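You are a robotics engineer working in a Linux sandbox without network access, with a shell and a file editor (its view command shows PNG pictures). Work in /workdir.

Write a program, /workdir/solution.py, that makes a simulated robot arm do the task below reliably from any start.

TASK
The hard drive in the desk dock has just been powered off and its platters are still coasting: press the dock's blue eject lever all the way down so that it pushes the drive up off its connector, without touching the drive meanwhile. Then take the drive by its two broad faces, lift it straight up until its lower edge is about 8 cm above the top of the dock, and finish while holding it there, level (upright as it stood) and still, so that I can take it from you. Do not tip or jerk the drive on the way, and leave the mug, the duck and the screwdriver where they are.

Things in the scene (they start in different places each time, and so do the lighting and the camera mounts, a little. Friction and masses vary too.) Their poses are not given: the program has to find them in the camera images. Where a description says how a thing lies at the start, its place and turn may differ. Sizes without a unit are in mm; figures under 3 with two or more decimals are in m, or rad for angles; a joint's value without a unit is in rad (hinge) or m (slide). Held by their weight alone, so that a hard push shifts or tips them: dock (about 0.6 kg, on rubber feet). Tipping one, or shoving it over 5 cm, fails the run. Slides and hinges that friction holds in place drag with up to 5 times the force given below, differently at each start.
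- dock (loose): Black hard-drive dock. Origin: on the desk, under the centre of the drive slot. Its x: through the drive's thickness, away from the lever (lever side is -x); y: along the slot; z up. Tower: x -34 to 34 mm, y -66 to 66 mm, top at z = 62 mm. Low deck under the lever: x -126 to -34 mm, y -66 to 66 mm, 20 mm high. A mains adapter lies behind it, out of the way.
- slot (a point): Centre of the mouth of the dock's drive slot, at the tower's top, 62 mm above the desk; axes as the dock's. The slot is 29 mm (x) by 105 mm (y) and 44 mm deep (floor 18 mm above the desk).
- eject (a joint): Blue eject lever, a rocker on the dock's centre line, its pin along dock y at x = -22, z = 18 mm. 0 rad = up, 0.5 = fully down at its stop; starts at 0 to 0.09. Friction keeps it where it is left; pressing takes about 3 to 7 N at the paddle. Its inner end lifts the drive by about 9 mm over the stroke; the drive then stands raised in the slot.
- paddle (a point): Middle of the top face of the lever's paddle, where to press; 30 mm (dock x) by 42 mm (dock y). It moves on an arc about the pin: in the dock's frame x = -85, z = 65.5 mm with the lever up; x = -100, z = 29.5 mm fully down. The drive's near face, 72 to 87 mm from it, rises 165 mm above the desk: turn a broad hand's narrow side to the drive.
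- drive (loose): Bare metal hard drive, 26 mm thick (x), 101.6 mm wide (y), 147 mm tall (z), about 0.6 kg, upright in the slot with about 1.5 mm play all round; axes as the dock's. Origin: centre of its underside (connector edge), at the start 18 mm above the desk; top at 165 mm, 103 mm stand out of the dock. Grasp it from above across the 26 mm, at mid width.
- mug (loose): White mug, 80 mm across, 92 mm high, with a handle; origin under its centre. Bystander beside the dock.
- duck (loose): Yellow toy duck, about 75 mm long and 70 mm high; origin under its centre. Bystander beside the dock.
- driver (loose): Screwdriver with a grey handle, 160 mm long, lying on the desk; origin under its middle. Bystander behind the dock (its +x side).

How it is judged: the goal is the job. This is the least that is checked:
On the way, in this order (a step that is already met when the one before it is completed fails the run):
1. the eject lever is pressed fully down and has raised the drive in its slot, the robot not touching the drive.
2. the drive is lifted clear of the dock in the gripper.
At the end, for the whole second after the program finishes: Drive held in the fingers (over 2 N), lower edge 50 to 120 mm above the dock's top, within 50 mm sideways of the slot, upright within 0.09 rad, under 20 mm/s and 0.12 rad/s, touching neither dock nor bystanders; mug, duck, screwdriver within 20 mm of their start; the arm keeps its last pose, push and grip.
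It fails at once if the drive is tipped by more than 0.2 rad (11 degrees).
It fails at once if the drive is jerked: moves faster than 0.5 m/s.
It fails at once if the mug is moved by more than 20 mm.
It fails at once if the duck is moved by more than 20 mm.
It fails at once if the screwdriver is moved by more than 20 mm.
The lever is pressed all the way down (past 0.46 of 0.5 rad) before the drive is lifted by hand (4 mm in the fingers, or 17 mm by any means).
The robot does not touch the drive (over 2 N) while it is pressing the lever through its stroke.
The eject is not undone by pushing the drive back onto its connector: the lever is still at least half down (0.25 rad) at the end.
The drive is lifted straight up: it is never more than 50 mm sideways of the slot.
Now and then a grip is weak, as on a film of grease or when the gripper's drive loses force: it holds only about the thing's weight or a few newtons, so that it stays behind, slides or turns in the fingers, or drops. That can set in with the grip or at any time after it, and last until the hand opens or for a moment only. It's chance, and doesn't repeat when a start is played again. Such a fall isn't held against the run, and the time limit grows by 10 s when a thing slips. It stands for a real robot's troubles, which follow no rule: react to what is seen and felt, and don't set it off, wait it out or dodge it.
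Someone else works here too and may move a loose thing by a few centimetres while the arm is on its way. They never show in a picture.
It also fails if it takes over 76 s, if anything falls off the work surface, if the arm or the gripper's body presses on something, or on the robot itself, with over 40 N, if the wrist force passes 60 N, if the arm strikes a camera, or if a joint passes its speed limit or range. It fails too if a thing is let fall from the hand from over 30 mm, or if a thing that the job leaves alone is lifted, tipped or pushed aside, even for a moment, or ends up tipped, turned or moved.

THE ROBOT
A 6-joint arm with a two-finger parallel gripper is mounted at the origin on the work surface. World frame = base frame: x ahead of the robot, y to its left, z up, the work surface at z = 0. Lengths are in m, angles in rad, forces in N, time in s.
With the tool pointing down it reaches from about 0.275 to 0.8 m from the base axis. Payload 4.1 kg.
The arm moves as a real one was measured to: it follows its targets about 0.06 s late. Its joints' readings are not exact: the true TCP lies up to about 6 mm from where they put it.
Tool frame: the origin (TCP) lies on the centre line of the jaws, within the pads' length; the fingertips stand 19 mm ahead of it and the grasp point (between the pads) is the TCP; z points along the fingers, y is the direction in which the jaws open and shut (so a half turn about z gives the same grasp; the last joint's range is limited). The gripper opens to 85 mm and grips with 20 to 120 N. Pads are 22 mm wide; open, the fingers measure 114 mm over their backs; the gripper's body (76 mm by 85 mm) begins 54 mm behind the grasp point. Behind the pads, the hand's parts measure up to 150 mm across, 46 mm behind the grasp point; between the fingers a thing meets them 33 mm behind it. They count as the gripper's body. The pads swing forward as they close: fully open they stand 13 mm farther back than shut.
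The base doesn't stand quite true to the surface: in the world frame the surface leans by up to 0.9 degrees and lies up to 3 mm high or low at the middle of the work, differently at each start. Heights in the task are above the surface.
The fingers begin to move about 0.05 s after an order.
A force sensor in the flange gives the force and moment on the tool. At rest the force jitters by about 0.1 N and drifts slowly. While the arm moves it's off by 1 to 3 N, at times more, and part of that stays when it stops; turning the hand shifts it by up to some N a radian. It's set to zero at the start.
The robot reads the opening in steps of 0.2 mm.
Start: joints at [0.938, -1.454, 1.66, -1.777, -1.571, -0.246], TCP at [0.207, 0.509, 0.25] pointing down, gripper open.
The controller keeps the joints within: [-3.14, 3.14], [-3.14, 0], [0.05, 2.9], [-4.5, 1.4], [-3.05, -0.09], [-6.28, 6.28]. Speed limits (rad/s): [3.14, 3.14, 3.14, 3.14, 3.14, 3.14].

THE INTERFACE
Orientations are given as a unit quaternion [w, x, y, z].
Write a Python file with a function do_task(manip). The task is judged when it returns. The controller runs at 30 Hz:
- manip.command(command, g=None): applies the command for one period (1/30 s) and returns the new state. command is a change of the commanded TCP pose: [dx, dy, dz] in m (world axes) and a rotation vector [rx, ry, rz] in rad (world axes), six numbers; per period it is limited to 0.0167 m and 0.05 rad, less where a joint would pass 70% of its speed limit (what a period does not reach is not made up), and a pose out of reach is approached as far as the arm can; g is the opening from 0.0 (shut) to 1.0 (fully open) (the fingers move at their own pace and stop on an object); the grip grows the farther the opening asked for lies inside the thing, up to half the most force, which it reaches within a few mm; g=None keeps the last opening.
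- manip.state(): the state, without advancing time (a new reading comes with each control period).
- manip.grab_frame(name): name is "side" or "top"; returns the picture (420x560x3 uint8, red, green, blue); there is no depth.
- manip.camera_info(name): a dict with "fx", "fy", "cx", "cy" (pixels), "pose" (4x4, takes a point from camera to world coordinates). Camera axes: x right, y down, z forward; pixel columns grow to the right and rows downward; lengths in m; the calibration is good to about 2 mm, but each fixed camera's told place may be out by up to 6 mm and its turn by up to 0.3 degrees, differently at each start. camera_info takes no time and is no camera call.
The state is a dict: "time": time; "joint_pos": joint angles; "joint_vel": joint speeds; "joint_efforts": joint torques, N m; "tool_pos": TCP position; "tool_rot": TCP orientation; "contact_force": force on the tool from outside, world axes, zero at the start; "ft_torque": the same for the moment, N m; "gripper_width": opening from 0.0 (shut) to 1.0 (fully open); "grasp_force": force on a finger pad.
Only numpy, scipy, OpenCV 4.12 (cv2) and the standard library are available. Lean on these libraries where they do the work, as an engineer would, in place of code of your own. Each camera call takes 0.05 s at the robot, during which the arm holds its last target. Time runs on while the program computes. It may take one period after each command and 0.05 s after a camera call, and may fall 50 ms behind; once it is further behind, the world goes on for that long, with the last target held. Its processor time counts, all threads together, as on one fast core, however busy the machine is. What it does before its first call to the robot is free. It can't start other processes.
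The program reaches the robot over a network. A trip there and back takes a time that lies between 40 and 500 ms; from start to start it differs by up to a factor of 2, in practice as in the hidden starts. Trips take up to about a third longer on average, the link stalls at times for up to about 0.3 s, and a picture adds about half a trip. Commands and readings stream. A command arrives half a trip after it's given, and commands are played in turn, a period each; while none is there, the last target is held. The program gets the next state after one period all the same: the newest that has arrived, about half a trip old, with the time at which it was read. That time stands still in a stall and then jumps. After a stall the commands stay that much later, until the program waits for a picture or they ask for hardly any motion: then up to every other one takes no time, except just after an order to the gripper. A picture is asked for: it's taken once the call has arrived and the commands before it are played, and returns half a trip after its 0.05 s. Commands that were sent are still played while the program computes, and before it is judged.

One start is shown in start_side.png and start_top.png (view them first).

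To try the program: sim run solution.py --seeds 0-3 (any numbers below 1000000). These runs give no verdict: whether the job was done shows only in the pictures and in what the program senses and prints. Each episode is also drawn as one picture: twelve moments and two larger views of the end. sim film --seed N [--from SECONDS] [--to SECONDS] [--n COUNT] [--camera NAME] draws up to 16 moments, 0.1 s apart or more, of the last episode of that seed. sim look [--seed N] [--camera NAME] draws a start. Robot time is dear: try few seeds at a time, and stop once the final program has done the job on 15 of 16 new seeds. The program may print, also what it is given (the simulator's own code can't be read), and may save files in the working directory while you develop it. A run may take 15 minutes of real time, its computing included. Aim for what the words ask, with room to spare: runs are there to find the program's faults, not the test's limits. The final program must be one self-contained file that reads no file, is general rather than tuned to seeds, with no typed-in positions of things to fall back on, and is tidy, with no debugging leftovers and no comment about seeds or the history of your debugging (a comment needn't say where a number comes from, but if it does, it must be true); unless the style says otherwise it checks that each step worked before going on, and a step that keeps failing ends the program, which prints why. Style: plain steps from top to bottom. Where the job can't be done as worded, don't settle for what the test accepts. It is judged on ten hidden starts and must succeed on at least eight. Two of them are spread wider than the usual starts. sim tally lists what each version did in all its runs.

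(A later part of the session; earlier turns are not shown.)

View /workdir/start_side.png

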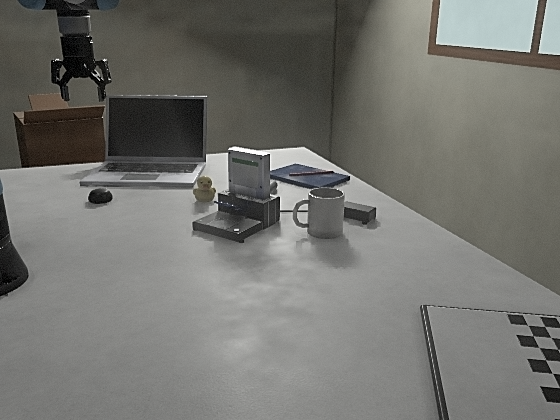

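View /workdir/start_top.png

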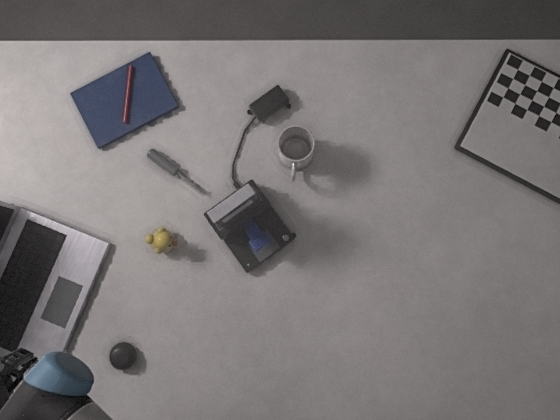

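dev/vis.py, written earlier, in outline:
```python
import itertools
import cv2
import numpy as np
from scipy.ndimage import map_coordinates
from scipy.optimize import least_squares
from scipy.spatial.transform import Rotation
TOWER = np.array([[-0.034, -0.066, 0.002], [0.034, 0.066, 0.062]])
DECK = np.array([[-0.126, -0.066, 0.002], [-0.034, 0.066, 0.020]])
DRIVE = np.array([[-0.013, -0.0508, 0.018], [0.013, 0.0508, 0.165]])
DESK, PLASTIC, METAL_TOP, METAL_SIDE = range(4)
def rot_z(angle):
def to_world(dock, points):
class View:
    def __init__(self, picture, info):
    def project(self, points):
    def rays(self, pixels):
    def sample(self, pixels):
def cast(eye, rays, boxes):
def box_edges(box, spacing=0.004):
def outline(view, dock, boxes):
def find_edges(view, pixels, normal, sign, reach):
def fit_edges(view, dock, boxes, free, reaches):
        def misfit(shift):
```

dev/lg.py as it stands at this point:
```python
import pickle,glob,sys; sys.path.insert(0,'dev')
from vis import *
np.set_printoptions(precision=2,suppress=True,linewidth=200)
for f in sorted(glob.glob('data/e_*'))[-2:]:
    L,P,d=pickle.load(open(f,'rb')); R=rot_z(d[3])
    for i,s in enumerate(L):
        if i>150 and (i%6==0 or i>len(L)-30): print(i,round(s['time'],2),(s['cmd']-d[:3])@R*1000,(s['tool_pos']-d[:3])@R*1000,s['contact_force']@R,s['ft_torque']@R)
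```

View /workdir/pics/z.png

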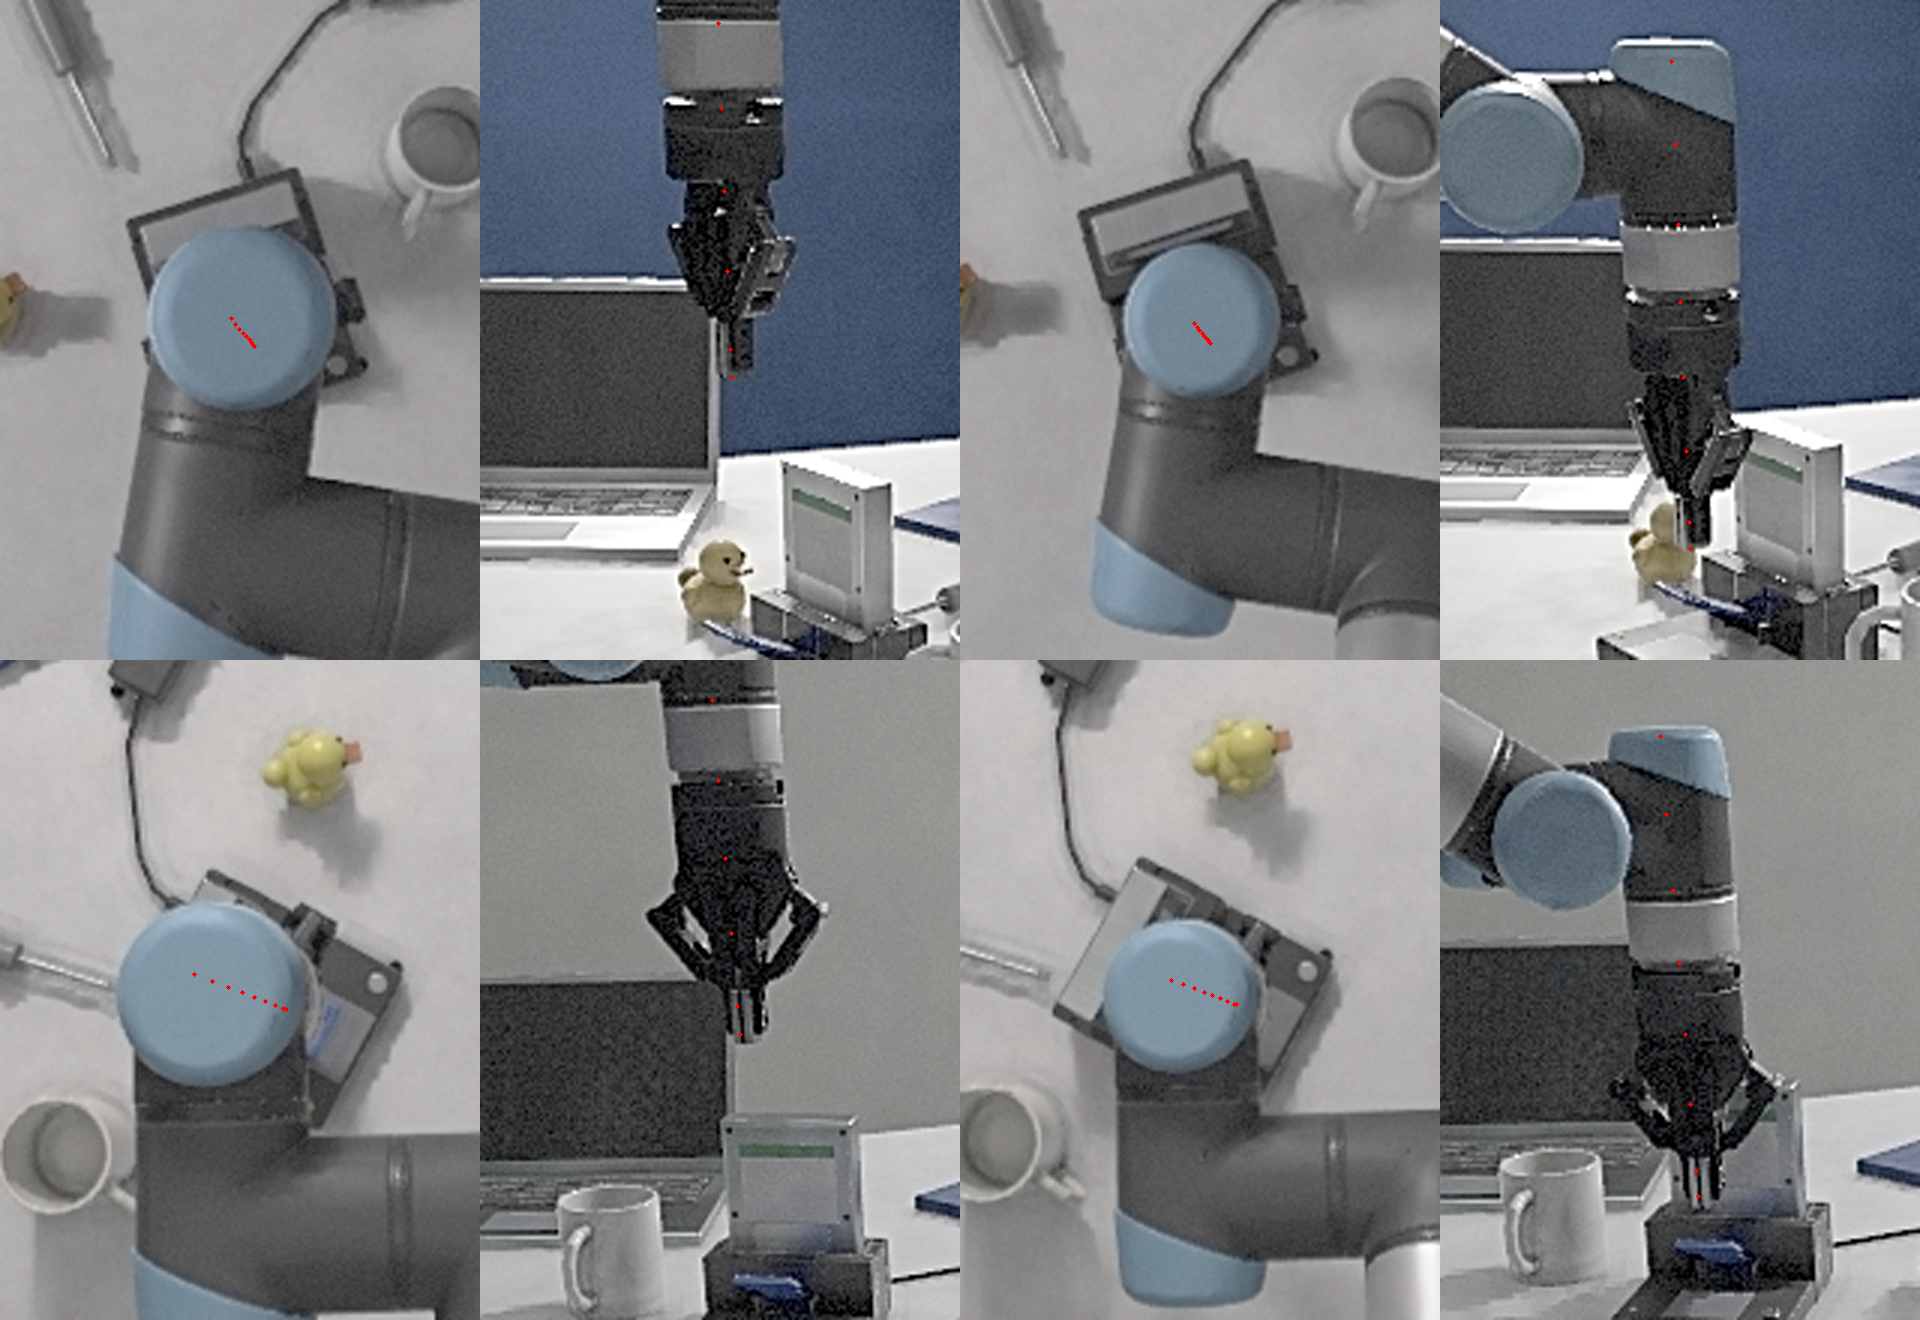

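```bash
cd /workdir; cat >> dev/vis.py <<'E'


def blueness(view):
    red, green, blue = np.moveaxis(cv2.GaussianBlur(view.rgb, (0, 0), 0.8), 2, 0)
    return (blue - red) / (blue + 20)

def cap_offset(top, tcp, h=0.345):
    cap = tcp + [0, 0, h]
    u, v = top.project(cap).round().astype(int)
    b = blueness(top)
    _, labels, stats, centres = cv2.connectedComponentsWithStats((b > b[v, u] / 2).astype(np.uint8))
    i = labels[v, u]
    rad = np.sqrt(stats[i, 4] / np.pi) * ((cap - top.eye) @ top.rot[:, 2]) / top.focal[0]
    ray = top.rays(centres[i])
    return top.eye + ray * (cap[2] - top.eye[2]) / ray[2] - cap, rad

def across(side, p):
    r = p[:2] - side.eye[:2]
    return np.array([r[1], -r[0], 0]) / np.linalg.norm(r)

def hand_offset(side, empty, tcp, hs=np.arange(0.11, 0.245, 0.003)):
    diff = cv2.GaussianBlur(np.linalg.norm(cv2.GaussianBlur(side.rgb - empty.rgb, (0, 0), 0.6), axis=2),(0,0),.3)
    off = np.arange(-0.06, 0.0601, 0.0005)
    px = side.project(tcp + hs[:, None, None] * [0, 0, 1] + off[:, None] * across(side, tcp))
    prof = map_coordinates(diff, [px[..., 1], px[..., 0]], order=1, mode='nearest')
    g = np.gradient(np.log(prof+10), axis=1)
    L = off[(g*(off<-.02)).argmax(1)]; R = off[(g*(off>.02)).argmin(1)]
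    return (L + R) / 2, R - L
E
cat > dev/he.py <<'E'
import pickle,glob,sys; sys.path.insert(0,'dev')
from vis import *
np.set_printoptions(precision=1,suppress=True,linewidth=250)
for f in sorted(glob.glob('data/e_*'))[-2:]:
    L,P,d=pickle.load(open(f,'rb')); e=View(*P[1][2:4]);print(d, across(e,d))
    for tag,n,p,i,s in P[2:6]:
        v=View(p,i)
        if n=='top': o,r=cap_offset(v,s['tool_pos']); print(tag,o*1e3,r*1e3,o@across(e,d)*1e3)
        else: c,w=hand_offset(v,e,s['tool_pos']); print(tag,np.median(c)*1e3,'\n',c[::2]*1e3,'\n',w[::2]*1e3)
E
python3 dev/he.py
```

```text
[0.5 0.1 0.  0.3] [ 1.  -0.3  0. ]
high [ 0.6 -4.1  0. ] 35.91532197931733 1.7251328787701736
high 1.0000000000000564 
 [ 0.5  1.   2.   1.3  0.5  1.   1.   1.3  0.8  0.8 -2.5  0.5  2.5  0.8  0.3  0.3  0.8  1.   1.   1.5  1.5  1.8  2.3] 
 [74.  74.  76.  77.5 75.  75.  75.  74.5 72.5 76.5 83.  78.  81.  77.5 75.5 75.5 75.5 75.  75.  75.  75.  74.5 74.5]
hover [ 2.4 -2.6  0. ] 37.665722324985055 3.028370118734089
hover 1.2500000000000566 
 [  2.    1.3  11.5   1.5   2.  -12.5   0.3   0.5   1.8   1.    1.3   1.5   0.8   0.8   1.3   1.3   3.5   1.    1.3 -10.7  -9.5 -10.2 -10. ] 
 [72.  73.5 93.  73.  73.  70.  76.5 73.  70.5 76.  76.5 76.  77.5 77.5 77.5 77.5 77.  75.  74.5 98.5 97.  94.5 95. ]
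[ 0.5  0.2 -0.   1.1] [ 1.  -0.2  0. ]
high [-7.6 -5.7  0. ] 35.88637425187546 -6.104032802303223
high 4.5000000000000595 
 [ 4.5  6.8  4.5  3.8  6.3  5.   4.5  4.   1.5  6.   5.8  6.   5.8  5.   5.5  4.   3.8  4.3 -6.5 -2.2 -1.7 -1.2 -0.5] 
 [75.  78.5 73.  74.5 78.5 74.  76.  62.  68.  76.  77.5 77.  75.5 77.  77.  73.  74.5 74.5 97.  85.5 85.5 85.5 85. ]
hover [-7.  -3.4  0. ] 37.08525011395423 -6.0770916918140765
hover 4.7500000000000595 
 [4.5 5.  2.8 9.3 8.8 4.3 4.8 1.8 4.5 5.  5.5 5.  4.5 4.8 5.3 3.  3.5 5.  5.3 6.8 8.3 7.8 5.5] 
 [74.  74.  75.5 63.5 65.5 75.5 75.5 60.5 77.  77.  77.  75.  77.  76.5 76.5 74.  74.  72.  71.5 69.5 67.5 65.5 71. ]
```

```bash
cd /workdir; python3 - <<'E'
s=open('dev/vis.py').read()
s=s[:s.index("def blueness")]
open('dev/part1.py','w').write(s)
E
cat > dev/part2.py <<'E'
class Sighting:
    """The dock as each camera places it. The two differ by the cameras' calibration errors."""

    def __init__(self, top, side):
        boxes = [TOWER, DECK, DRIVE]
        fits = [fit_edges(top, guess, boxes, np.eye(4)[[0, 1, 3]], (5, 4, 3, 2, 1.5)) for guess in dock_guesses(top)]
        self.by_top, top_match = max(fits, key=lambda fit: fit[1], default=(None, 0))
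        if top_match < 0.6:
            raise Failed("the dock was not found in the top picture")
        ahead = self.by_top[:2] - side.eye[:2]
        self.across = np.array([ahead[1], -ahead[0], 0]) / np.linalg.norm(ahead)
        free = np.array([[*self.across, 0], [0, 0, 1, 0]])
        fits = [fit_edges(side, self.by_top + np.array(shift) @ free, boxes, free, (5, 3, 2, 1.5))
                for shift in itertools.product((-0.01, 0, 0.01), (-0.006, 0.006))]
        self.by_side, side_match = max(fits, key=lambda fit: fit[1])
        if side_match < 0.5:
            raise Failed("the side picture does not confirm the dock's place")
        self.side = side
        print("dock", self.by_top, self.by_side - self.by_top, top_match, side_match)

    def unmoved(self, side):
        """Whether the dock's outline still lies where it was in the side picture."""
        points, normal, sign = outline(self.side, self.by_side, [TOWER, DECK, DRIVE])
        pixels = side.project(to_world(self.by_side, points))
        before, was = find_edges(self.side, pixels, normal, sign, 2)
        after, now = find_edges(side, before, normal, sign, 2)
        same = (np.linalg.norm(after - before, axis=1) < 0.7) & (now > was / 3)
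        share = same[(sign != 0) & (was > 0.05)].mean()
        print("unmoved", share)
        return share > 0.7

    def in_arm_frame(self, top, side, tcp):
        """The dock's pose in the arm's own coordinates, from where both cameras see the hand."""
        dock = self.by_top.copy()
        dock[:3] -= cap_offset(top, tcp)
        sideways = (self.by_side - dock)[:3] @ self.across - hand_offset(side, self.side, tcp, self.across)
        print("align", dock - self.by_top, sideways)
        if abs(sideways) < 0.008:
            dock[:3] += sideways * self.across
        return dock


def cap_offset(top, tcp):
    """How far the top camera sees the wrist's blue cap from where the joints put it."""
    cap = tcp + [0, 0, CAP_HEIGHT]
    u, v = top.project(cap).round().astype(int)
    blue = cv2.GaussianBlur(top.rgb[..., 2] - top.rgb[..., 0], (0, 0), 1.0)
    level = (blue[v, u] + np.median(blue)) / 2
    _, labels, stats, centres = cv2.connectedComponentsWithStats((blue > level).astype(np.uint8))
    patch = labels[v, u]
    radius = np.sqrt(stats[patch, cv2.CC_STAT_AREA] / np.pi) * ((cap - top.eye) @ top.rot[:, 2]) / top.focal[0]
    print("cap radius", radius)
    if abs(radius - 0.038) > 0.005:
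        return np.zeros(3)
    ray = top.rays(centres[patch])
    return top.eye + ray * (cap[2] - top.eye[2]) / ray[2] - cap


def hand_offset(side, empty, tcp, across):
    """How far sideways the side camera sees the hand's round body from where the joints put it."""
    change = np.linalg.norm(cv2.GaussianBlur(side.rgb - empty.rgb, (0, 0), 0.6), axis=2)
    heights, offsets = np.arange(0.11, 0.24, 0.003), np.arange(-0.06, 0.06, 0.0005)
    pixels = side.project(tcp + heights[:, None, None] * UP + offsets[:, None] * across)
    rows = map_coordinates(change, [pixels[..., 1], pixels[..., 0]], order=1, mode="nearest")
    slope = np.gradient(np.log(rows + 10), axis=1)
    left = offsets[(slope * (offsets < -0.02)).argmax(1)]
    right = offsets[(slope * (offsets > 0.02)).argmin(1)]
    good = np.abs(right - left - 0.075) < 0.004
    return np.median((left + right)[good]) / 2 if good.sum() >= 8 else np.nan


class Arm:
    """Keeps the commanded pose and the newest state."""

    def __init__(self, manip):
        self.manip = manip
        self.state = manip.state()
        self.pos = np.array(self.state["tool_pos"])
        self.rot = Rotation.from_quat(self.state["tool_rot"], scalar_first=True)
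        self.home = self.pos + 0.04 * UP

    @property
    def force(self):
        return np.array(self.state["contact_force"])

    def step(self, shift=(0, 0, 0), turn=(0, 0, 0), g=None):
        self.state = self.manip.command(np.r_[shift, turn], g)
        self.pos = self.pos + shift
        self.rot = Rotation.from_rotvec(turn) * self.rot

    def move(self, pos, rot=None, speed=0.3, g=None, stop=None):
        """A straight, eased move. Returns False if stop() cut it short."""
        shift = pos - self.pos
        turn = np.zeros(3) if rot is None else (rot * self.rot.inv()).as_rotvec()
        seconds = np.pi / 2 * max(np.linalg.norm(shift) / speed, np.linalg.norm(turn) / 1.3)
        for part in np.diff(-np.cos(np.linspace(0, np.pi, int(seconds * RATE) + 8))) / 2:
            self.step(part * shift, part * turn, g)
            if stop and stop():
                return False
        return True

    def hold(self, seconds, g=None):
        """Holds still and returns the mean force."""
        forces = []
        for _ in range(round(seconds * RATE)):
            self.step(g=g)
            forces.append(self.force)
        return np.mean(forces, 0)

    def settle(self):
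        """Waits until the readings show the arm at rest on its target, and returns the force."""
        for _ in range(2 * RATE):
            self.step()
            if (np.linalg.norm(self.state["tool_pos"] - self.pos) < 0.0005
                    and np.abs(self.state["joint_vel"]).max() < 0.01):
                break
        return self.hold(0.2)

    def look(self, name):
        picture = self.manip.grab_frame(name)
        self.state = self.manip.state()
        return View(picture, self.manip.camera_info(name))


def hand_down(yaw):
    return Rotation.from_euler("xz", [np.pi, yaw])


def nearest_hand(arm, yaw):
    """Of the two equal hand-down orientations, the one nearer to the present one."""
    return min(hand_down(yaw), hand_down(yaw + np.pi), key=lambda rot: (rot * arm.rot.inv()).magnitude())


def find_dock(arm):
    return Sighting(arm.look("top"), arm.look("side"))


def hover(arm, seen, point, turn, g):
    """Brings the hand to a point of the dock's frame, following the dock if it is moved meanwhile."""
    for _ in range(3):
        target = to_world(seen.by_top, point)
        arm.move(np.r_[arm.pos[:2], max(arm.pos[2], TRAVEL_Z)])
        arm.move(np.r_[target[:2], TRAVEL_Z], nearest_hand(arm, seen.by_top[3] + turn), 0.4, g)
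        arm.move(target, speed=0.2)
        arm.hold(0.2)
        top, side = arm.look("top"), arm.look("side")
        if seen.unmoved(side):
            return seen, seen.in_arm_frame(top, side, arm.pos)
        arm.move(np.r_[arm.pos[:2], TRAVEL_Z], speed=0.2)
        arm.move(arm.home, speed=0.4)
        seen = find_dock(arm)
    raise Failed("the dock keeps moving")


def on_arc(height):
    """The TCP (dock frame) that keeps the fingertips' outer edge on one spot of the paddle."""
    rise = min(height - TIP, 0.0715) - PIN[2]
    return np.array([PIN[0] - np.sqrt(0.090 ** 2 - rise ** 2) + 0.011, 0, height])


def press(arm, dock):
    """Presses the lever to its stop; returns the TCP's height there."""
    arm.move(to_world(dock, on_arc(0.103)), speed=0.06)
    rest = arm.settle()
    height, give, pushes = 0.103, np.zeros(3), []
    touch = None
    while True:
        force, read = arm.force - rest, arm.state["tool_pos"][2] - dock[2]
        if touch is None and force[2] > 2.5:
            touch = read
        if touch is not None and read > STOP_Z + 0.009:
            pushes.append(force[2])
        drag = np.median(pushes[-15:]) if pushes else 0
        if read < STOP_Z + 0.011 and force[2] > drag + 8 or np.linalg.norm(force) > 42 or height < STOP_Z - 0.012:
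            break
        lead = max(44 - np.linalg.norm(force), 0) / STIFFNESS + max(force[2], 0) / 30e3
        height = min(height, max(height - 0.011 / RATE, min(STOP_Z + 0.009, read - lead)))
        give[:2] = np.clip(give[:2] + 1e-4 * force[:2] / RATE, -0.004, 0.004)
        arm.step(to_world(dock, on_arc(height)) + give - arm.pos)
    print("press", touch, read, drag, force, arm.state["time"])
    arm.move(arm.pos + 0.005 * UP, speed=0.05)
    return read - force[2] / 23e3 + dock[2]


def do_task(manip):
    np.set_printoptions(precision=4, suppress=True)
    arm = Arm(manip)
    seen = find_dock(arm)
    seen, dock = hover(arm, seen, on_arc(0.115), 0, 0.0)
    floor = press(arm, dock) - STOP_Z
    seen, dock = hover(arm, seen, [0, 0, floor + 0.21], np.pi / 2, 1.0)
    dock[2] = floor
    arm.move(to_world(dock, [0, 0, 0.21]), speed=0.05)
    arm.move(to_world(dock, [0, 0, 0.152]), speed=0.08)
    rest = arm.settle(); arm.look("side")
    for g in np.arange(0.6, 0.25, -0.005):
        arm.step(g=g)
    arm.hold(1.0, 0.0); arm.look("side")
    arm.move(arm.pos + 0.012 * UP, speed=0.04); arm.settle(); arm.look("side")
    arm.move(arm.pos + 0.103 * UP, speed=0.08); arm.settle(); arm.look("side"); arm.hold(1); arm.look("side"); arm.look("top")
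    print(floor, arm.state["time"])
E
python3 - <<'E'
s=open('/workdir/dev/part1.py').read()
s=s.replace("\n\n\ndef rot_z",'''
PIN = np.array([-0.022, 0, 0.018])
UP = np.array([0, 0, 1.0])
RATE = 30
TIP = 0.019
STOP_Z = 0.0295 + TIP
CAP_HEIGHT = 0.345
TRAVEL_Z = 0.25
STIFFNESS = 20e3


class Failed(Exception):
    pass


def rot_z''')
open('/workdir/solution.py','w').write(s+open('/workdir/dev/part2.py').read())
E
cat > dev/wrap.py <<'E'


import pickle as _p, time as _t
_inner = do_task
class _Rec:
    def __init__(s, m): s.m=m; s.L=[]; s.P=[]; s.pos=np.array(m.state()['tool_pos'])
    def state(s): return s.m.state()
    def camera_info(s,n): return s.m.camera_info(n)
    def command(s,c,g=None):
        r=s.m.command(c,g); s.pos=s.pos+c[:3]; s.L.append(dict(r,cmd=s.pos,g=g)); return r
    def grab_frame(s,n):
        p=s.m.grab_frame(n); s.P.append((len(s.L),n,p,s.m.camera_info(n),s.m.state())); return p
def do_task(m):
    r=_Rec(m)
    try: _inner(r)
    finally:
        f='data/r_%d.pkl'%(_t.time()*1000%1e9); print(f); _p.dump((r.L,r.P),open(f,'wb'))
E
cat > dev/go.sh <<'E'
cat solution.py dev/wrap.py > dev/logged.py; sim run dev/logged.py --seeds $1
E
sh dev/go.sh 1-3
```

```text
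seed 1: ran (35.45 s, 0.24 s of it while the program computed)
  peaks (forces smoothed over 0.04 s; joint_speed as a share of its limit): {'wrist_N': 31.7, 'joint_speed': 0.33}
  printed:
    dock [0.498  0.2155 0.     1.0507] [ 0.0093 -0.0021 -0.0065  0.    ] 0.9 0.9027777777777778
    unmoved 0.9781021897810219
    cap radius 0.035473078021348595
    align [0.0055 0.0028 0.     0.    ] 7.305503798698404e-05
    press 0.08503721481905738 0.05006762291332337 10.492435737305366 [-5.9813 -1.5823 21.9137] 12.5333
    unmoved 0.9927007299270073
    cap radius 0.035174423600688266
    align [0.0081 0.0102 0.     0.    ] -0.0018228347937602257
    0.0006148520813063496 34.0
    data/r_224330381.pkl
seed 2: ran (33.98 s, 0.23 s of it while the program computed)
  peaks (forces smoothed over 0.04 s; joint_speed as a share of its limit): {'wrist_N': 34.95, 'joint_speed': 0.35}
  printed:
    dock [0.5258 0.1016 0.     0.3273] [-0.0038  0.0011  0.0012  0.    ] 0.9595959595959596 0.7793427230046949
    unmoved 1.0
    cap radius 0.035462995503111765
    align [-0.0018  0.0018  0.      0.    ] -0.0032960933949457323
    press 0.08468754103773177 0.04786821688663537 10.776436603115938 [-7.3059 -0.0007 23.5225] 12.0667
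    unmoved 0.9916666666666667
    cap radius 0.034486811760703215
    align [0.0039 0.0048 0.     0.    ] -0.00795040616696515
    -0.0016544993576399492 32.625
    data/r_224325644.pkl
seed 3: ran (32.58 s, 0.4 s of it while the program computed)
  peaks (forces smoothed over 0.04 s; joint_speed as a share of its limit): {'wrist_N': 31.19, 'joint_speed': 0.32}
  printed:
    dock [0.4985 0.0412 0.     0.7503] [-0.0007  0.0002 -0.0072  0.    ] 0.9797979797979798 0.6384976525821596
    unmoved 0.9622641509433962
    cap radius 0.036269661418469636
    align [ 0.0023 -0.0026  0.      0.    ] -0.005639190692310376
    press 0.08042051843533217 0.04359157112911657 12.914859839128733 [-5.6235 -0.8759 22.1738] 13.975
    unmoved 0.9528301886792453
    cap radius 0.03478680314136715
    align [0.0069 0.0034 0.     0.    ] -0.00861568029260177
    -0.005872508213202128 31.2083
    data/r_224325316.pkl
seed 1 drawn, picture: /workdir/pics/film_7_1.png
seed 2 drawn, picture: /workdir/pics/film_7_2.png
seed 3 drawn, picture: /workdir/pics/film_7_3.png
3 run
```

```bash
cd /workdir; cat > dev/lg.py <<'E'
import pickle,glob,sys; sys.path.insert(0,'.')
from solution import *
np.set_printoptions(precision=2,suppress=True,linewidth=200)
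rows=[]
for f in sys.argv[1:]:
    L,P=pickle.load(open(f,'rb')); S=Sighting(View(*P[0][2:4]),View(*P[1][2:4])); d=S.by_top; R=rot_z(d[3]); print(f,[p[0] for p in P])
    for i,s in enumerate(L):
        if i>P[6][0]-5 and i%7==0: print(i,round(s['time'],2),(s['tool_pos']-d[:3])@R*1000,s['contact_force']@R,s['ft_torque']@R,round(s['gripper_width']*85,1),round(s['grasp_force'],1))
    row=[]
    for k in (2,4,6,7,9):
        v=View(*P[k][2:4]); tcp=P[k][4]['tool_pos']
        u=(v.project(tcp+[0,0,.345]) if k<5 else v.project(d[:3]+[0,0,.16])).astype(int)-[60,80]
        cr=cv2.resize((255*(v.rgb[u[1]:u[1]+160,u[0]:u[0]+120]/255)**.7).astype(np.uint8),None,fx=3,fy=3,interpolation=cv2.INTER_CUBIC); row.append(cr)
    rows.append(np.hstack(row))
cv2.imwrite('pics/z.png',np.vstack(rows)[...,::-1])
E
python3 dev/lg.py data/r_224330381.pkl data/r_224325644.pkl data/r_224325316.pkl
```

View /workdir/pics/z.png

```text
dock [0.5  0.22 0.   1.05] [ 0.01 -0.   -0.01  0.  ] 0.9 0.9027777777777778
data/r_224330381.pkl [0, 0, 110, 110, 463, 463, 537, 637, 724, 857, 887, 887]
539 20.58 [ 12.29  -0.21 152.62] [5.41 1.88 0.16] [ 0.01 -0.02 -0.09] 85.0 0.0
546 20.85 [ 12.3   -0.19 152.64] [5.47 1.74 0.09] [ 0.01 -0.04 -0.08] 75.1 0.0
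553 21.05 [ 12.29  -0.18 152.63] [5.5  1.59 0.14] [ 0.03 -0.06 -0.06] 48.3 0.0
560 21.31 [ 12.28  -0.2  152.63] [5.35 1.52 0.27] [ 0.01 -0.03 -0.08] 44.8 0.0
567 21.5 [ 12.29  -0.2  152.63] [5.34 1.7  0.34] [ 0.01 -0.02 -0.07] 42.3 0.0
574 21.77 [ 12.07  -0.27 152.72] [0.03 3.04 5.16] [ 0.4   1.52 -0.06] 38.9 2.8
581 22.01 [ 11.76  -0.39 152.94] [-4.5   4.49 10.11] [ 0.82  2.89 -0.08] 36.0 5.5
588 22.25 [ 11.71  -0.5  153.17] [-5.28  4.46 13.03] [ 0.82  3.19 -0.09] 32.9 6.1
595 22.46 [ 11.72  -0.55 153.33] [-6.16  4.42 14.88] [ 0.82  3.37 -0.09] 30.3 6.5
602 22.7 [ 11.38  -0.72 153.54] [-11.12   5.42  21.75] [ 1.14  5.84 -0.05] 27.9 43.7
609 22.93 [ 11.39  -0.76 153.53] [-8.78  4.55 20.49] [ 1.    5.32 -0.07] 27.1 56.7
616 23.18 [ 11.39  -0.76 153.51] [-8.7   4.75 20.49] [ 0.99  5.33 -0.08] 27.1 56.7
623 23.38 [ 11.39  -0.75 153.53] [-8.61  4.68 20.68] [ 1.    5.33 -0.06] 27.1 56.7
630 23.62 [ 11.39  -0.77 153.54] [-8.81  4.63 20.74] [ 0.99  5.33 -0.07] 27.1 56.7
637 24.23 [ 11.39  -0.76 153.53] [-8.78  4.72 20.58] [ 1.    5.34 -0.05] 27.1 56.7
644 24.44 [ 11.38  -0.76 153.51] [-8.63  4.53 19.97] [ 0.96  5.31 -0.07] 27.1 56.7
651 24.69 [ 11.67  -0.25 154.59] [ 4.19  1.48 -6.59] [-0.06  0.58 -0.12] 26.3 55.5
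658 24.93 [ 11.95   0.07 160.  ] [ 4.63  1.79 -6.36] [ 0.08  0.35 -0.12] 26.1 55.4
665 25.16 [ 11.99   0.06 163.92] [ 4.78  1.59 -5.92] [ 0.06  0.38 -0.12] 26.0 56.2
672 25.38 [ 11.99   0.02 164.07] [ 4.86  1.64 -5.64] [ 0.02  0.29 -0.13] 26.0 55.9
679 25.62 [ 12.     0.04 164.06] [ 4.88  1.66 -5.74] [ 0.03  0.29 -0.13] 26.0 55.9
686 25.87 [ 11.99   0.05 164.03] [ 5.06  1.91 -5.85] [ 0.03  0.31 -0.14] 26.0 55.9
693 26.1 [ 12.01   0.04 164.06] [ 4.85  1.78 -5.72] [ 0.04  0.3  -0.11] 26.0 55.9
700 26.32 [ 11.98   0.01 164.05] [ 5.15  1.59 -5.67] [ 0.05  0.3  -0.13] 26.0 55.9
707 26.57 [ 11.99   0.02 164.06] [ 5.06  1.67 -5.77] [ 0.04  0.31 -0.11] 26.0 55.9
714 26.8 [ 12.     0.03 164.06] [ 4.69  1.74 -5.61] [ 0.04  0.29 -0.11] 26.0 55.9
721 27.02 [ 12.     0.03 164.06] [ 4.95  1.73 -5.69] [ 0.03  0.29 -0.11] 26.0 55.9
728 27.63 [ 12.     0.04 164.05] [ 4.95  1.76 -5.68] [ 0.02  0.3  -0.14] 26.0 55.9
735 27.85 [ 11.96   0.09 164.83] [ 5.16  2.01 -6.25] [ 0.07  0.25 -0.13] 26.0 55.9
742 28.1 [ 11.95   0.08 170.78] [ 5.17  1.5  -6.13] [ 0.07  0.31 -0.13] 25.8 56.3
749 28.32 [ 12.05   0.05 180.32] [ 3.58  0.52 -6.77] [-0.06  0.82 -0.09] 25.8 56.7
756 28.57 [ 12.12   0.03 194.77] [ 5.36  1.57 -6.08] [ 0.06 -0.03 -0.08] 25.6 56.7
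763 28.81 [ 12.12   0.02 210.92] [ 6.03  1.37 -5.9 ] [ 0.05 -0.04 -0.06] 25.6 56.7
770 29.04 [ 12.15   0.02 227.7 ] [ 6.01  1.48 -6.27] [ 0.04 -0.03 -0.1 ] 25.6 56.7
777 29.27 [ 12.14   0.   242.68] [ 5.34  1.89 -6.3 ] [ 0.05 -0.03 -0.09] 25.6 56.7
784 29.5 [ 12.17  -0.02 255.36] [ 5.91  2.04 -6.07] [ 0.07 -0.03 -0.08] 25.6 56.7
791 29.7 [ 12.17  -0.04 262.88] [ 5.83  1.63 -6.2 ] [ 0.05 -0.03 -0.08] 25.6 56.7
798 29.96 [ 12.18  -0.03 267.02] [ 5.8   1.73 -5.97] [ 0.06 -0.03 -0.08] 25.6 56.7
805 30.18 [ 12.14  -0.02 267.04] [ 5.49  2.06 -6.3 ] [ 0.07 -0.02 -0.09] 25.6 56.7
812 30.43 [ 12.17  -0.02 267.06] [ 5.45  1.76 -6.03] [ 0.06 -0.04 -0.08] 25.6 56.7
819 30.67 [ 12.15  -0.02 267.06] [ 5.61  1.81 -6.09] [ 0.06 -0.03 -0.07] 25.6 56.7
826 30.89 [ 12.15  -0.03 267.03] [ 5.73  1.98 -5.91] [ 0.06 -0.03 -0.07] 25.6 56.7
833 31.13 [ 12.15   0.01 267.06] [ 5.73  1.93 -5.92] [ 0.04 -0.04 -0.09] 25.6 56.7
840 31.37 [ 12.15  -0.02 267.04] [ 5.84  2.   -6.04] [ 0.06 -0.03 -0.07] 25.6 56.7
847 31.57 [ 12.14  -0.01 267.06] [ 5.54  1.92 -6.03] [ 0.06 -0.03 -0.08] 25.6 56.7
854 31.82 [ 12.15  -0.03 267.06] [ 5.51  1.96 -6.01] [ 0.06 -0.04 -0.07] 25.6 56.7
861 32.42 [ 12.15   0.01 267.08] [ 5.63  1.93 -6.06] [ 0.06 -0.04 -0.1 ] 25.6 56.7
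868 32.64 [ 12.14  -0.01 267.05] [ 5.79  1.97 -5.96] [ 0.06 -0.05 -0.08] 25.6 56.7
875 32.88 [ 12.15  -0.02 267.05] [ 5.54  2.01 -5.95] [ 0.06 -0.04 -0.08] 25.6 56.7
882 33.12 [ 12.16  -0.   267.05] [ 5.57  2.11 -5.94] [ 0.05 -0.03 -0.09] 25.6 56.7
dock [0.53 0.1  0.   0.33] [-0.  0.  0.  0.] 0.9595959595959596 0.7793427230046949
data/r_224325644.pkl [0, 0, 116, 116, 457, 457, 524, 624, 711, 844, 874, 874]
525 19.63 [ -1.28   7.77 150.34] [0.48 0.93 0.14] [-0.02 -0.01  0.02] 85.0 0.0
532 19.87 [ -1.28   7.78 150.34] [0.36 1.25 0.05] [-0.    0.    0.03] 70.6 0.0
539 20.1 [ -1.26   7.78 150.37] [ 0.41  1.03 -0.08] [ 0.   -0.01  0.01] 46.9 0.0
546 20.32 [ -1.27   7.77 150.34] [0.39 1.19 0.18] [-0.    0.01  0.01] 44.3 0.0
553 20.55 [ -1.27   7.79 150.34] [ 0.27  0.95 -0.04] [-0.02 -0.01  0.  ] 41.4 0.0
560 20.81 [ -1.27   7.79 150.35] [0.21 1.02 0.  ] [-0.03  0.01  0.01] 38.0 0.0
567 21.02 [ -1.27   7.8  150.35] [0.42 1.08 0.07] [-0.    0.01  0.01] 35.4 0.0
574 21.27 [ -1.24   7.78 150.38] [ 0.13  1.02 -0.05] [-0.01  0.03 -0.  ] 32.1 0.0
581 21.48 [ -1.24   7.78 150.4 ] [0.27 1.1  0.12] [-0.02  0.    0.01] 29.4 0.0
588 21.73 [ -1.36   7.79 150.4 ] [-1.9   1.47  3.46] [ 0.14  0.95 -0.01] 26.6 18.8
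595 21.98 [ -1.56   7.7  150.47] [-4.79  0.53  6.08] [-0.11  1.94  0.1 ] 25.5 57.4
602 22.2 [ -1.55   7.69 150.48] [-4.96  0.65  5.97] [-0.11  1.95  0.11] 25.5 57.4
609 22.43 [ -1.56   7.68 150.47] [-4.92  0.45  6.02] [-0.11  1.96  0.14] 25.5 57.5
616 22.66 [ -1.57   7.68 150.48] [-4.73  0.58  5.94] [-0.1   1.98  0.11] 25.5 57.5
623 22.89 [ -1.55   7.69 150.49] [-4.96  0.32  5.99] [-0.11  1.97  0.1 ] 25.5 57.5
630 23.38 [ -1.66   7.72 150.64] [-3.48  0.13  0.19] [-0.26  1.48  0.13] 25.5 57.6
637 23.62 [ -1.74   7.93 154.4 ] [-0.48  1.12 -6.95] [0.03 0.4  0.08] 25.3 58.0
644 23.86 [ -1.68   7.94 159.82] [-0.26  0.7  -6.33] [0.02 0.3  0.05] 25.3 57.9
651 24.07 [ -1.64   7.91 161.75] [ 0.01  0.96 -6.7 ] [0.03 0.22 0.04] 25.3 57.9
658 24.32 [ -1.65   7.92 161.74] [-0.01  1.13 -6.48] [-0.01  0.18  0.04] 25.3 57.9
665 24.54 [ -1.65   7.92 161.76] [ 0.13  1.07 -6.35] [-0.01  0.19  0.03] 25.3 57.9
672 24.77 [ -1.66   7.93 161.75] [ 0.12  0.93 -6.39] [-0.02  0.2   0.05] 25.3 57.9
679 25.02 [ -1.64   7.91 161.77] [ 0.04  0.97 -6.39] [-0.02  0.21  0.04] 25.3 57.9
686 25.23 [ -1.66   7.93 161.74] [ 0.08  0.94 -6.44] [-0.    0.21  0.06] 25.3 58.0
693 25.48 [ -1.64   7.93 161.76] [-0.01  0.96 -6.61] [-0.01  0.2   0.03] 25.3 58.0
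700 25.73 [ -1.66   7.91 161.73] [-0.03  0.97 -6.57] [-0.03  0.2   0.05] 25.3 58.0
707 25.94 [ -1.65   7.93 161.76] [ 0.01  0.9  -6.47] [-0.    0.2   0.05] 25.3 58.0
714 26.37 [ -1.66   7.94 161.73] [-0.07  0.8  -6.74] [-0.    0.19  0.06] 25.3 58.0
721 26.64 [ -1.65   7.93 161.85] [ 0.29  0.68 -6.95] [0.02 0.14 0.02] 25.3 57.9
728 26.91 [ -1.65   7.96 166.33] [ 0.06  0.85 -7.03] [0.02 0.06 0.01] 25.3 57.9
735 27.13 [ -1.62   7.92 175.3 ] [ 0.59  0.9  -7.44] [ 0.02 -0.01  0.01] 25.3 57.9
742 27.34 [ -1.56   7.92 187.01] [ 0.04  1.21 -7.13] [ 0.04 -0.02  0.02] 25.3 57.9
749 27.61 [ -1.55   7.92 205.05] [-0.27  0.44 -7.25] [0.04 0.   0.  ] 25.3 57.9
756 27.83 [ -1.53   7.9  221.27] [-0.5   0.52 -6.96] [ 0.06 -0.03  0.02] 25.3 57.9
763 28.07 [ -1.52   7.88 237.23] [ 0.43  0.46 -6.54] [ 0.02 -0.02  0.01] 25.3 57.9
770 28.3 [ -1.5    7.91 250.63] [ 0.25  0.78 -6.64] [ 0.05 -0.01  0.02] 25.3 57.9
777 28.53 [ -1.48   7.87 260.08] [ 0.79  0.94 -6.61] [ 0.04 -0.02  0.01] 25.3 57.9
784 28.77 [ -1.47   7.89 264.51] [ 0.59  0.84 -6.33] [ 0.04 -0.02 -0.  ] 25.3 57.9
791 29.0 [ -1.5    7.87 264.76] [ 0.59  0.67 -6.67] [ 0.03 -0.02  0.01] 25.3 57.9
798 29.23 [ -1.5    7.88 264.77] [ 0.58  0.54 -6.56] [ 0.03 -0.02  0.03] 25.3 57.9
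805 29.46 [ -1.49   7.89 264.75] [ 0.65  0.84 -6.68] [ 0.04 -0.01 -0.  ] 25.3 57.9
812 29.7 [ -1.48   7.89 264.76] [ 0.83  0.81 -6.69] [ 0.02 -0.02  0.01] 25.3 57.9
819 29.93 [ -1.5    7.9  264.77] [ 0.59  0.93 -6.76] [0.03 0.   0.01] 25.3 57.9
826 30.17 [ -1.49   7.89 264.76] [ 0.55  0.85 -6.35] [ 0.03 -0.    0.01] 25.3 57.9
833 30.4 [ -1.5    7.89 264.76] [ 0.7   0.59 -6.69] [ 0.04 -0.03  0.01] 25.3 57.9
840 30.62 [ -1.48   7.91 264.76] [ 0.68  0.84 -6.68] [ 0.03 -0.01 -0.  ] 25.3 57.9
847 31.25 [ -1.49   7.9  264.74] [ 0.71  0.72 -6.54] [ 0.04 -0.01  0.01] 25.3 57.9
854 31.48 [ -1.51   7.89 264.75] [ 0.61  0.71 -6.78] [ 0.03 -0.03  0.02] 25.3 57.9
861 31.72 [ -1.49   7.88 264.76] [ 0.6   0.74 -6.69] [ 0.03 -0.01  0.01] 25.3 57.9
868 31.96 [ -1.48   7.88 264.78] [ 0.74  0.93 -6.73] [ 0.05 -0.02  0.03] 25.3 57.9
dock [0.5  0.04 0.   0.75] [-0.    0.   -0.01  0.  ] 0.9797979797979798 0.6384976525821596
data/r_224325316.pkl [0, 0, 125, 125, 511, 511, 579, 679, 713, 792, 822, 822]
581 21.8 [  7.37  -2.29 146.15] [-1.12  0.98 -0.06] [ 0.01 -0.01  0.01] 85.0 0.0
588 22.02 [  7.35  -2.28 146.11] [-1.12  1.22 -0.  ] [0.03 0.01 0.02] 71.7 0.0
595 22.27 [  7.38  -2.26 146.14] [-0.98  1.15  0.11] [0.02 0.02 0.01] 46.9 0.0
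602 22.5 [  7.37  -2.26 146.13] [-0.93  0.93 -0.06] [ 0.    0.01 -0.  ] 44.0 0.0
609 22.73 [  7.36  -2.28 146.12] [-1.07  1.04  0.05] [ 0.03 -0.01  0.01] 40.9 0.0
616 22.98 [  7.35  -2.29 146.14] [-0.85  1.12  0.27] [0.02 0.01 0.  ] 38.0 0.0
623 23.2 [  7.36  -2.28 146.15] [-0.89  0.93 -0.1 ] [0.   0.02 0.01] 35.4 0.0
630 23.44 [  7.36  -2.28 146.11] [-0.76  0.85  0.26] [0.01 0.02 0.  ] 32.1 0.0
637 23.67 [  7.38  -2.3  146.16] [-0.41  0.79 -0.04] [-0.04 -0.11 -0.  ] 29.4 0.2
644 23.9 [  7.29  -2.3  146.15] [-1.84  1.03  2.02] [0.1  0.45 0.01] 26.6 7.9
651 24.13 [  7.27  -2.42 146.29] [-2.6   1.08  2.87] [0.03 0.64 0.03] 25.3 58.5
658 24.37 [  7.26  -2.41 146.28] [-2.55  1.15  2.97] [0.04 0.65 0.01] 25.3 58.5
665 24.59 [  7.27  -2.41 146.26] [-2.6   0.93  3.03] [0.04 0.63 0.04] 25.3 58.5
672 24.83 [  7.27  -2.41 146.29] [-2.57  1.05  3.14] [0.05 0.64 0.01] 25.3 58.5
679 25.35 [  7.27  -2.41 146.29] [-2.5   1.01  2.85] [0.03 0.66 0.01] 25.3 58.5
686 25.58 [  7.22  -2.34 146.38] [-1.92  0.85 -1.04] [-0.13  0.39  0.03] 25.3 58.2
693 25.82 [  7.16  -2.04 149.57] [-0.48  0.79 -6.27] [-0.05 -0.01  0.02] 25.3 58.5
700 26.05 [  7.19  -2.08 155.49] [-0.92  0.91 -6.34] [-0.05 -0.01  0.02] 25.3 58.5
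707 26.27 [  7.22  -2.11 157.76] [-0.59  1.24 -6.15] [-0.05 -0.01  0.02] 25.3 58.5
714 26.8 [  7.19  -2.06 157.69] [-0.71  1.1  -6.14] [-0.03 -0.02  0.01] 25.3 58.5
721 27.03 [  7.17  -2.03 158.03] [-0.7   1.07 -6.48] [-0.04 -0.03  0.01] 25.3 58.5
728 27.27 [  7.17  -2.04 162.5 ] [-1.18  1.37 -6.35] [-0.06 -0.04  0.02] 25.3 58.5
735 27.5 [  7.18  -2.04 172.04] [-0.84  1.07 -6.92] [-0.05 -0.02 -0.01] 25.3 58.5
742 27.73 [  7.2   -2.08 185.54] [-0.78  0.63 -6.06] [-0.06 -0.02  0.01] 25.3 58.5
749 27.95 [  7.19  -2.09 200.34] [-0.82  0.74 -6.59] [-0.04 -0.02  0.01] 25.3 58.5
756 28.2 [  7.23  -2.08 218.35] [-1.1   0.45 -6.51] [-0.05 -0.    0.01] 25.3 58.5
763 28.42 [  7.24  -2.1  233.15] [-0.32  0.87 -5.58] [-0.04 -0.01  0.01] 25.3 58.5
770 28.63 [  7.26  -2.13 245.75] [-1.04  1.11 -6.55] [-0.03 -0.03  0.01] 25.3 58.5
777 28.89 [  7.24  -2.15 256.25] [-0.54  1.08 -6.16] [-0.06 -0.01  0.02] 25.3 58.5
784 29.13 [  7.24  -2.15 260.53] [-0.88  1.25 -5.84] [-0.05 -0.04  0.01] 25.3 58.5
791 29.37 [  7.24  -2.11 260.68] [-0.9   1.25 -6.12] [-0.04 -0.01  0.01] 25.3 58.5
798 29.88 [  7.24  -2.12 260.68] [-0.74  1.23 -5.97] [-0.03 -0.01  0.02] 25.3 58.5
805 30.07 [  7.23  -2.1  260.65] [-1.05  1.24 -5.9 ] [-0.05  0.    0.02] 25.3 58.5
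812 30.3 [  7.25  -2.12 260.68] [-0.82  1.25 -5.97] [-0.04 -0.02 -0.01] 25.3 58.5
819 30.55 [  7.24  -2.13 260.68] [-0.9   0.95 -6.12] [-0.05 -0.01  0.01] 25.3 58.5
```

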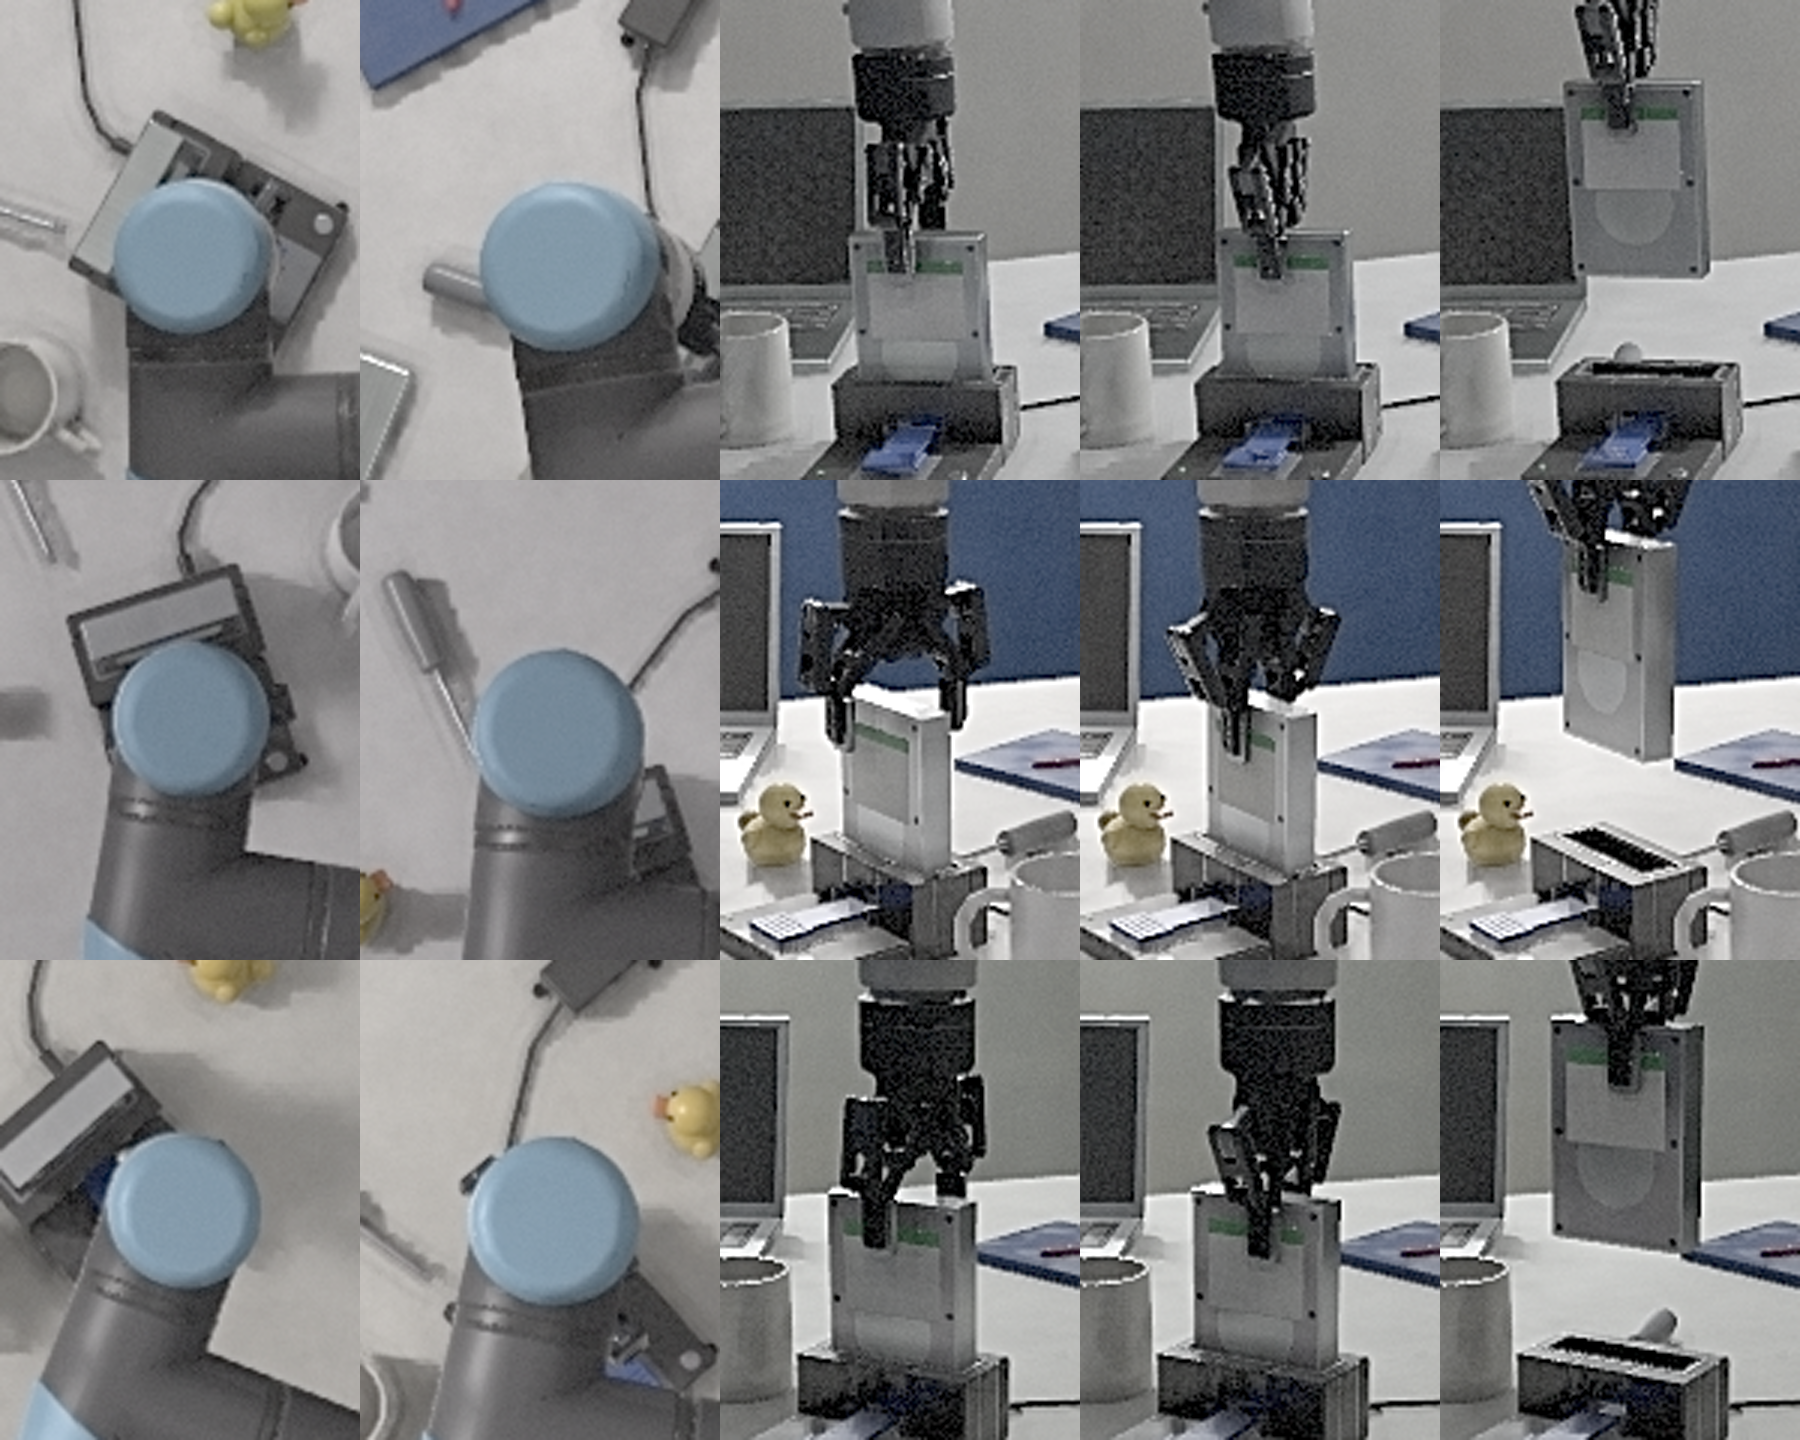

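```bash
cd /workdir; sed -i 's/np.arange(0.11, 0.24, 0.003)/np.arange(0.105, 0.2, 0.002)/' solution.py; cat > dev/he.py <<'E'
import pickle,glob,sys; sys.path.insert(0,'.')
import solution as So
from solution import *
So.print=lambda *a:None
np.set_printoptions(precision=1,suppress=True,linewidth=250)
for f in sys.argv[1:]:
    L,P=pickle.load(open(f,'rb')); S=Sighting(View(*P[0][2:4]),View(*P[1][2:4])); d=S.by_top; R=rot_z(d[3])
    g=P[6][4]['tool_pos']; t0=np.mean([s['ft_torque'] for s in L[P[6][0]:P[6][0]+15]],0)@R; t1=np.mean([s['ft_torque'] for s in L[-30:]],0)@R
    print(f,'grasped at',(g-d[:3])@R*1e3,'com y',-(t1-t0)[0]/6.2*1e3)
    for k in(2,4):
        tcp=L[P[k][0]-1]['cmd']; ho=hand_offset(View(*P[k+1][2:4]),S.side,tcp,S.across)
        for h in(.28,.29,.30,.31):
            So.CAP_HEIGHT=h; o=cap_offset(View(*P[k][2:4]),tcp); sw=(S.by_side-d)[:3]@S.across+o@S.across-ho
            print('  ',k,h,'cap',-o@R*1e3,'sideways %.1f'%(sw*1e3),'final',(-o+sw*S.across)@R*1e3)
E
python3 dev/he.py data/r_224330381.pkl data/r_224325644.pkl data/r_224325316.pkl
```

```text
data/r_224330381.pkl grasped at [ 12.3  -0.2 152.6] com y -8.710621131939943
   2 0.28 cap [-2.9 -5.2  0. ] sideways 0.6 final [-2.7 -5.8  0. ]
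   2 0.29 cap [-1.6 -4.9 -0. ] sideways 0.5 final [-1.5 -5.4 -0. ]
   2 0.3 cap [-0.4 -4.6 -0. ] sideways 0.5 final [-0.3 -5.1 -0. ]
   2 0.31 cap [ 0.8 -4.3 -0. ] sideways 0.4 final [ 1.  -4.7 -0. ]
   4 0.28 cap [-3.8 -3.9  0. ] sideways 1.1 final [-3.4 -5.   0. ]
   4 0.29 cap [-1.2 -3.6  0. ] sideways 0.7 final [-1.  -4.2  0. ]
   4 0.3 cap [ 1.4 -3.3  0. ] sideways 0.2 final [ 1.4 -3.5  0. ]
   4 0.31 cap [ 3.9 -3.   0. ] sideways -0.3 final [ 3.8 -2.8  0. ]
data/r_224325644.pkl grasped at [ -1.3   7.8 150.4] com y -6.8127735142415515
   2 0.28 cap [-4.2  1.4  0. ] sideways -1.2 final [-5.2  2.1  0. ]
   2 0.29 cap [-3.8  1.5  0. ] sideways -1.5 final [-5.   2.4  0. ]
   2 0.3 cap [-3.3  1.7  0. ] sideways -1.9 final [-4.8  2.7  0. ]
   2 0.31 cap [-2.8  1.8  0. ] sideways -2.2 final [-4.6  3.1  0. ]
   4 0.28 cap [-5.9  2.3  0. ] sideways 0.4 final [-5.5  2.1  0. ]
   4 0.29 cap [-4.2  2.5 -0. ] sideways -0.9 final [-4.9  3.  -0. ]
   4 0.3 cap [-2.4  2.6  0. ] sideways -2.3 final [-4.3  3.9  0. ]
   4 0.31 cap [-0.7  2.8  0. ] sideways -3.6 final [-3.7  4.8  0. ]
data/r_224325316.pkl grasped at [  7.4  -2.3 146.1] com y 9.579680512038108
   2 0.28 cap [1.7 1.2 0. ] sideways -2.6 final [0.4 3.4 0. ]
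   2 0.29 cap [ 1.4  0.5 -0. ] sideways -3.0 final [-0.1  3.1 -0. ]
   2 0.3 cap [ 1.2 -0.2 -0. ] sideways -3.5 final [-0.6  2.8 -0. ]
   2 0.31 cap [ 0.9 -1.  -0. ] sideways -4.0 final [-1.1  2.5 -0. ]
   4 0.28 cap [2.1 3.  0. ] sideways -1.7 final [1.3 4.5 0. ]
   4 0.29 cap [2.9 2.2 0. ] sideways -2.8 final [1.5 4.6 0. ]
   4 0.3 cap [3.7 1.4 0. ] sideways -3.9 final [1.8 4.7 0. ]
   4 0.31 cap [4.5 0.6 0. ] sideways -5.0 final [2.  4.9 0. ]
```

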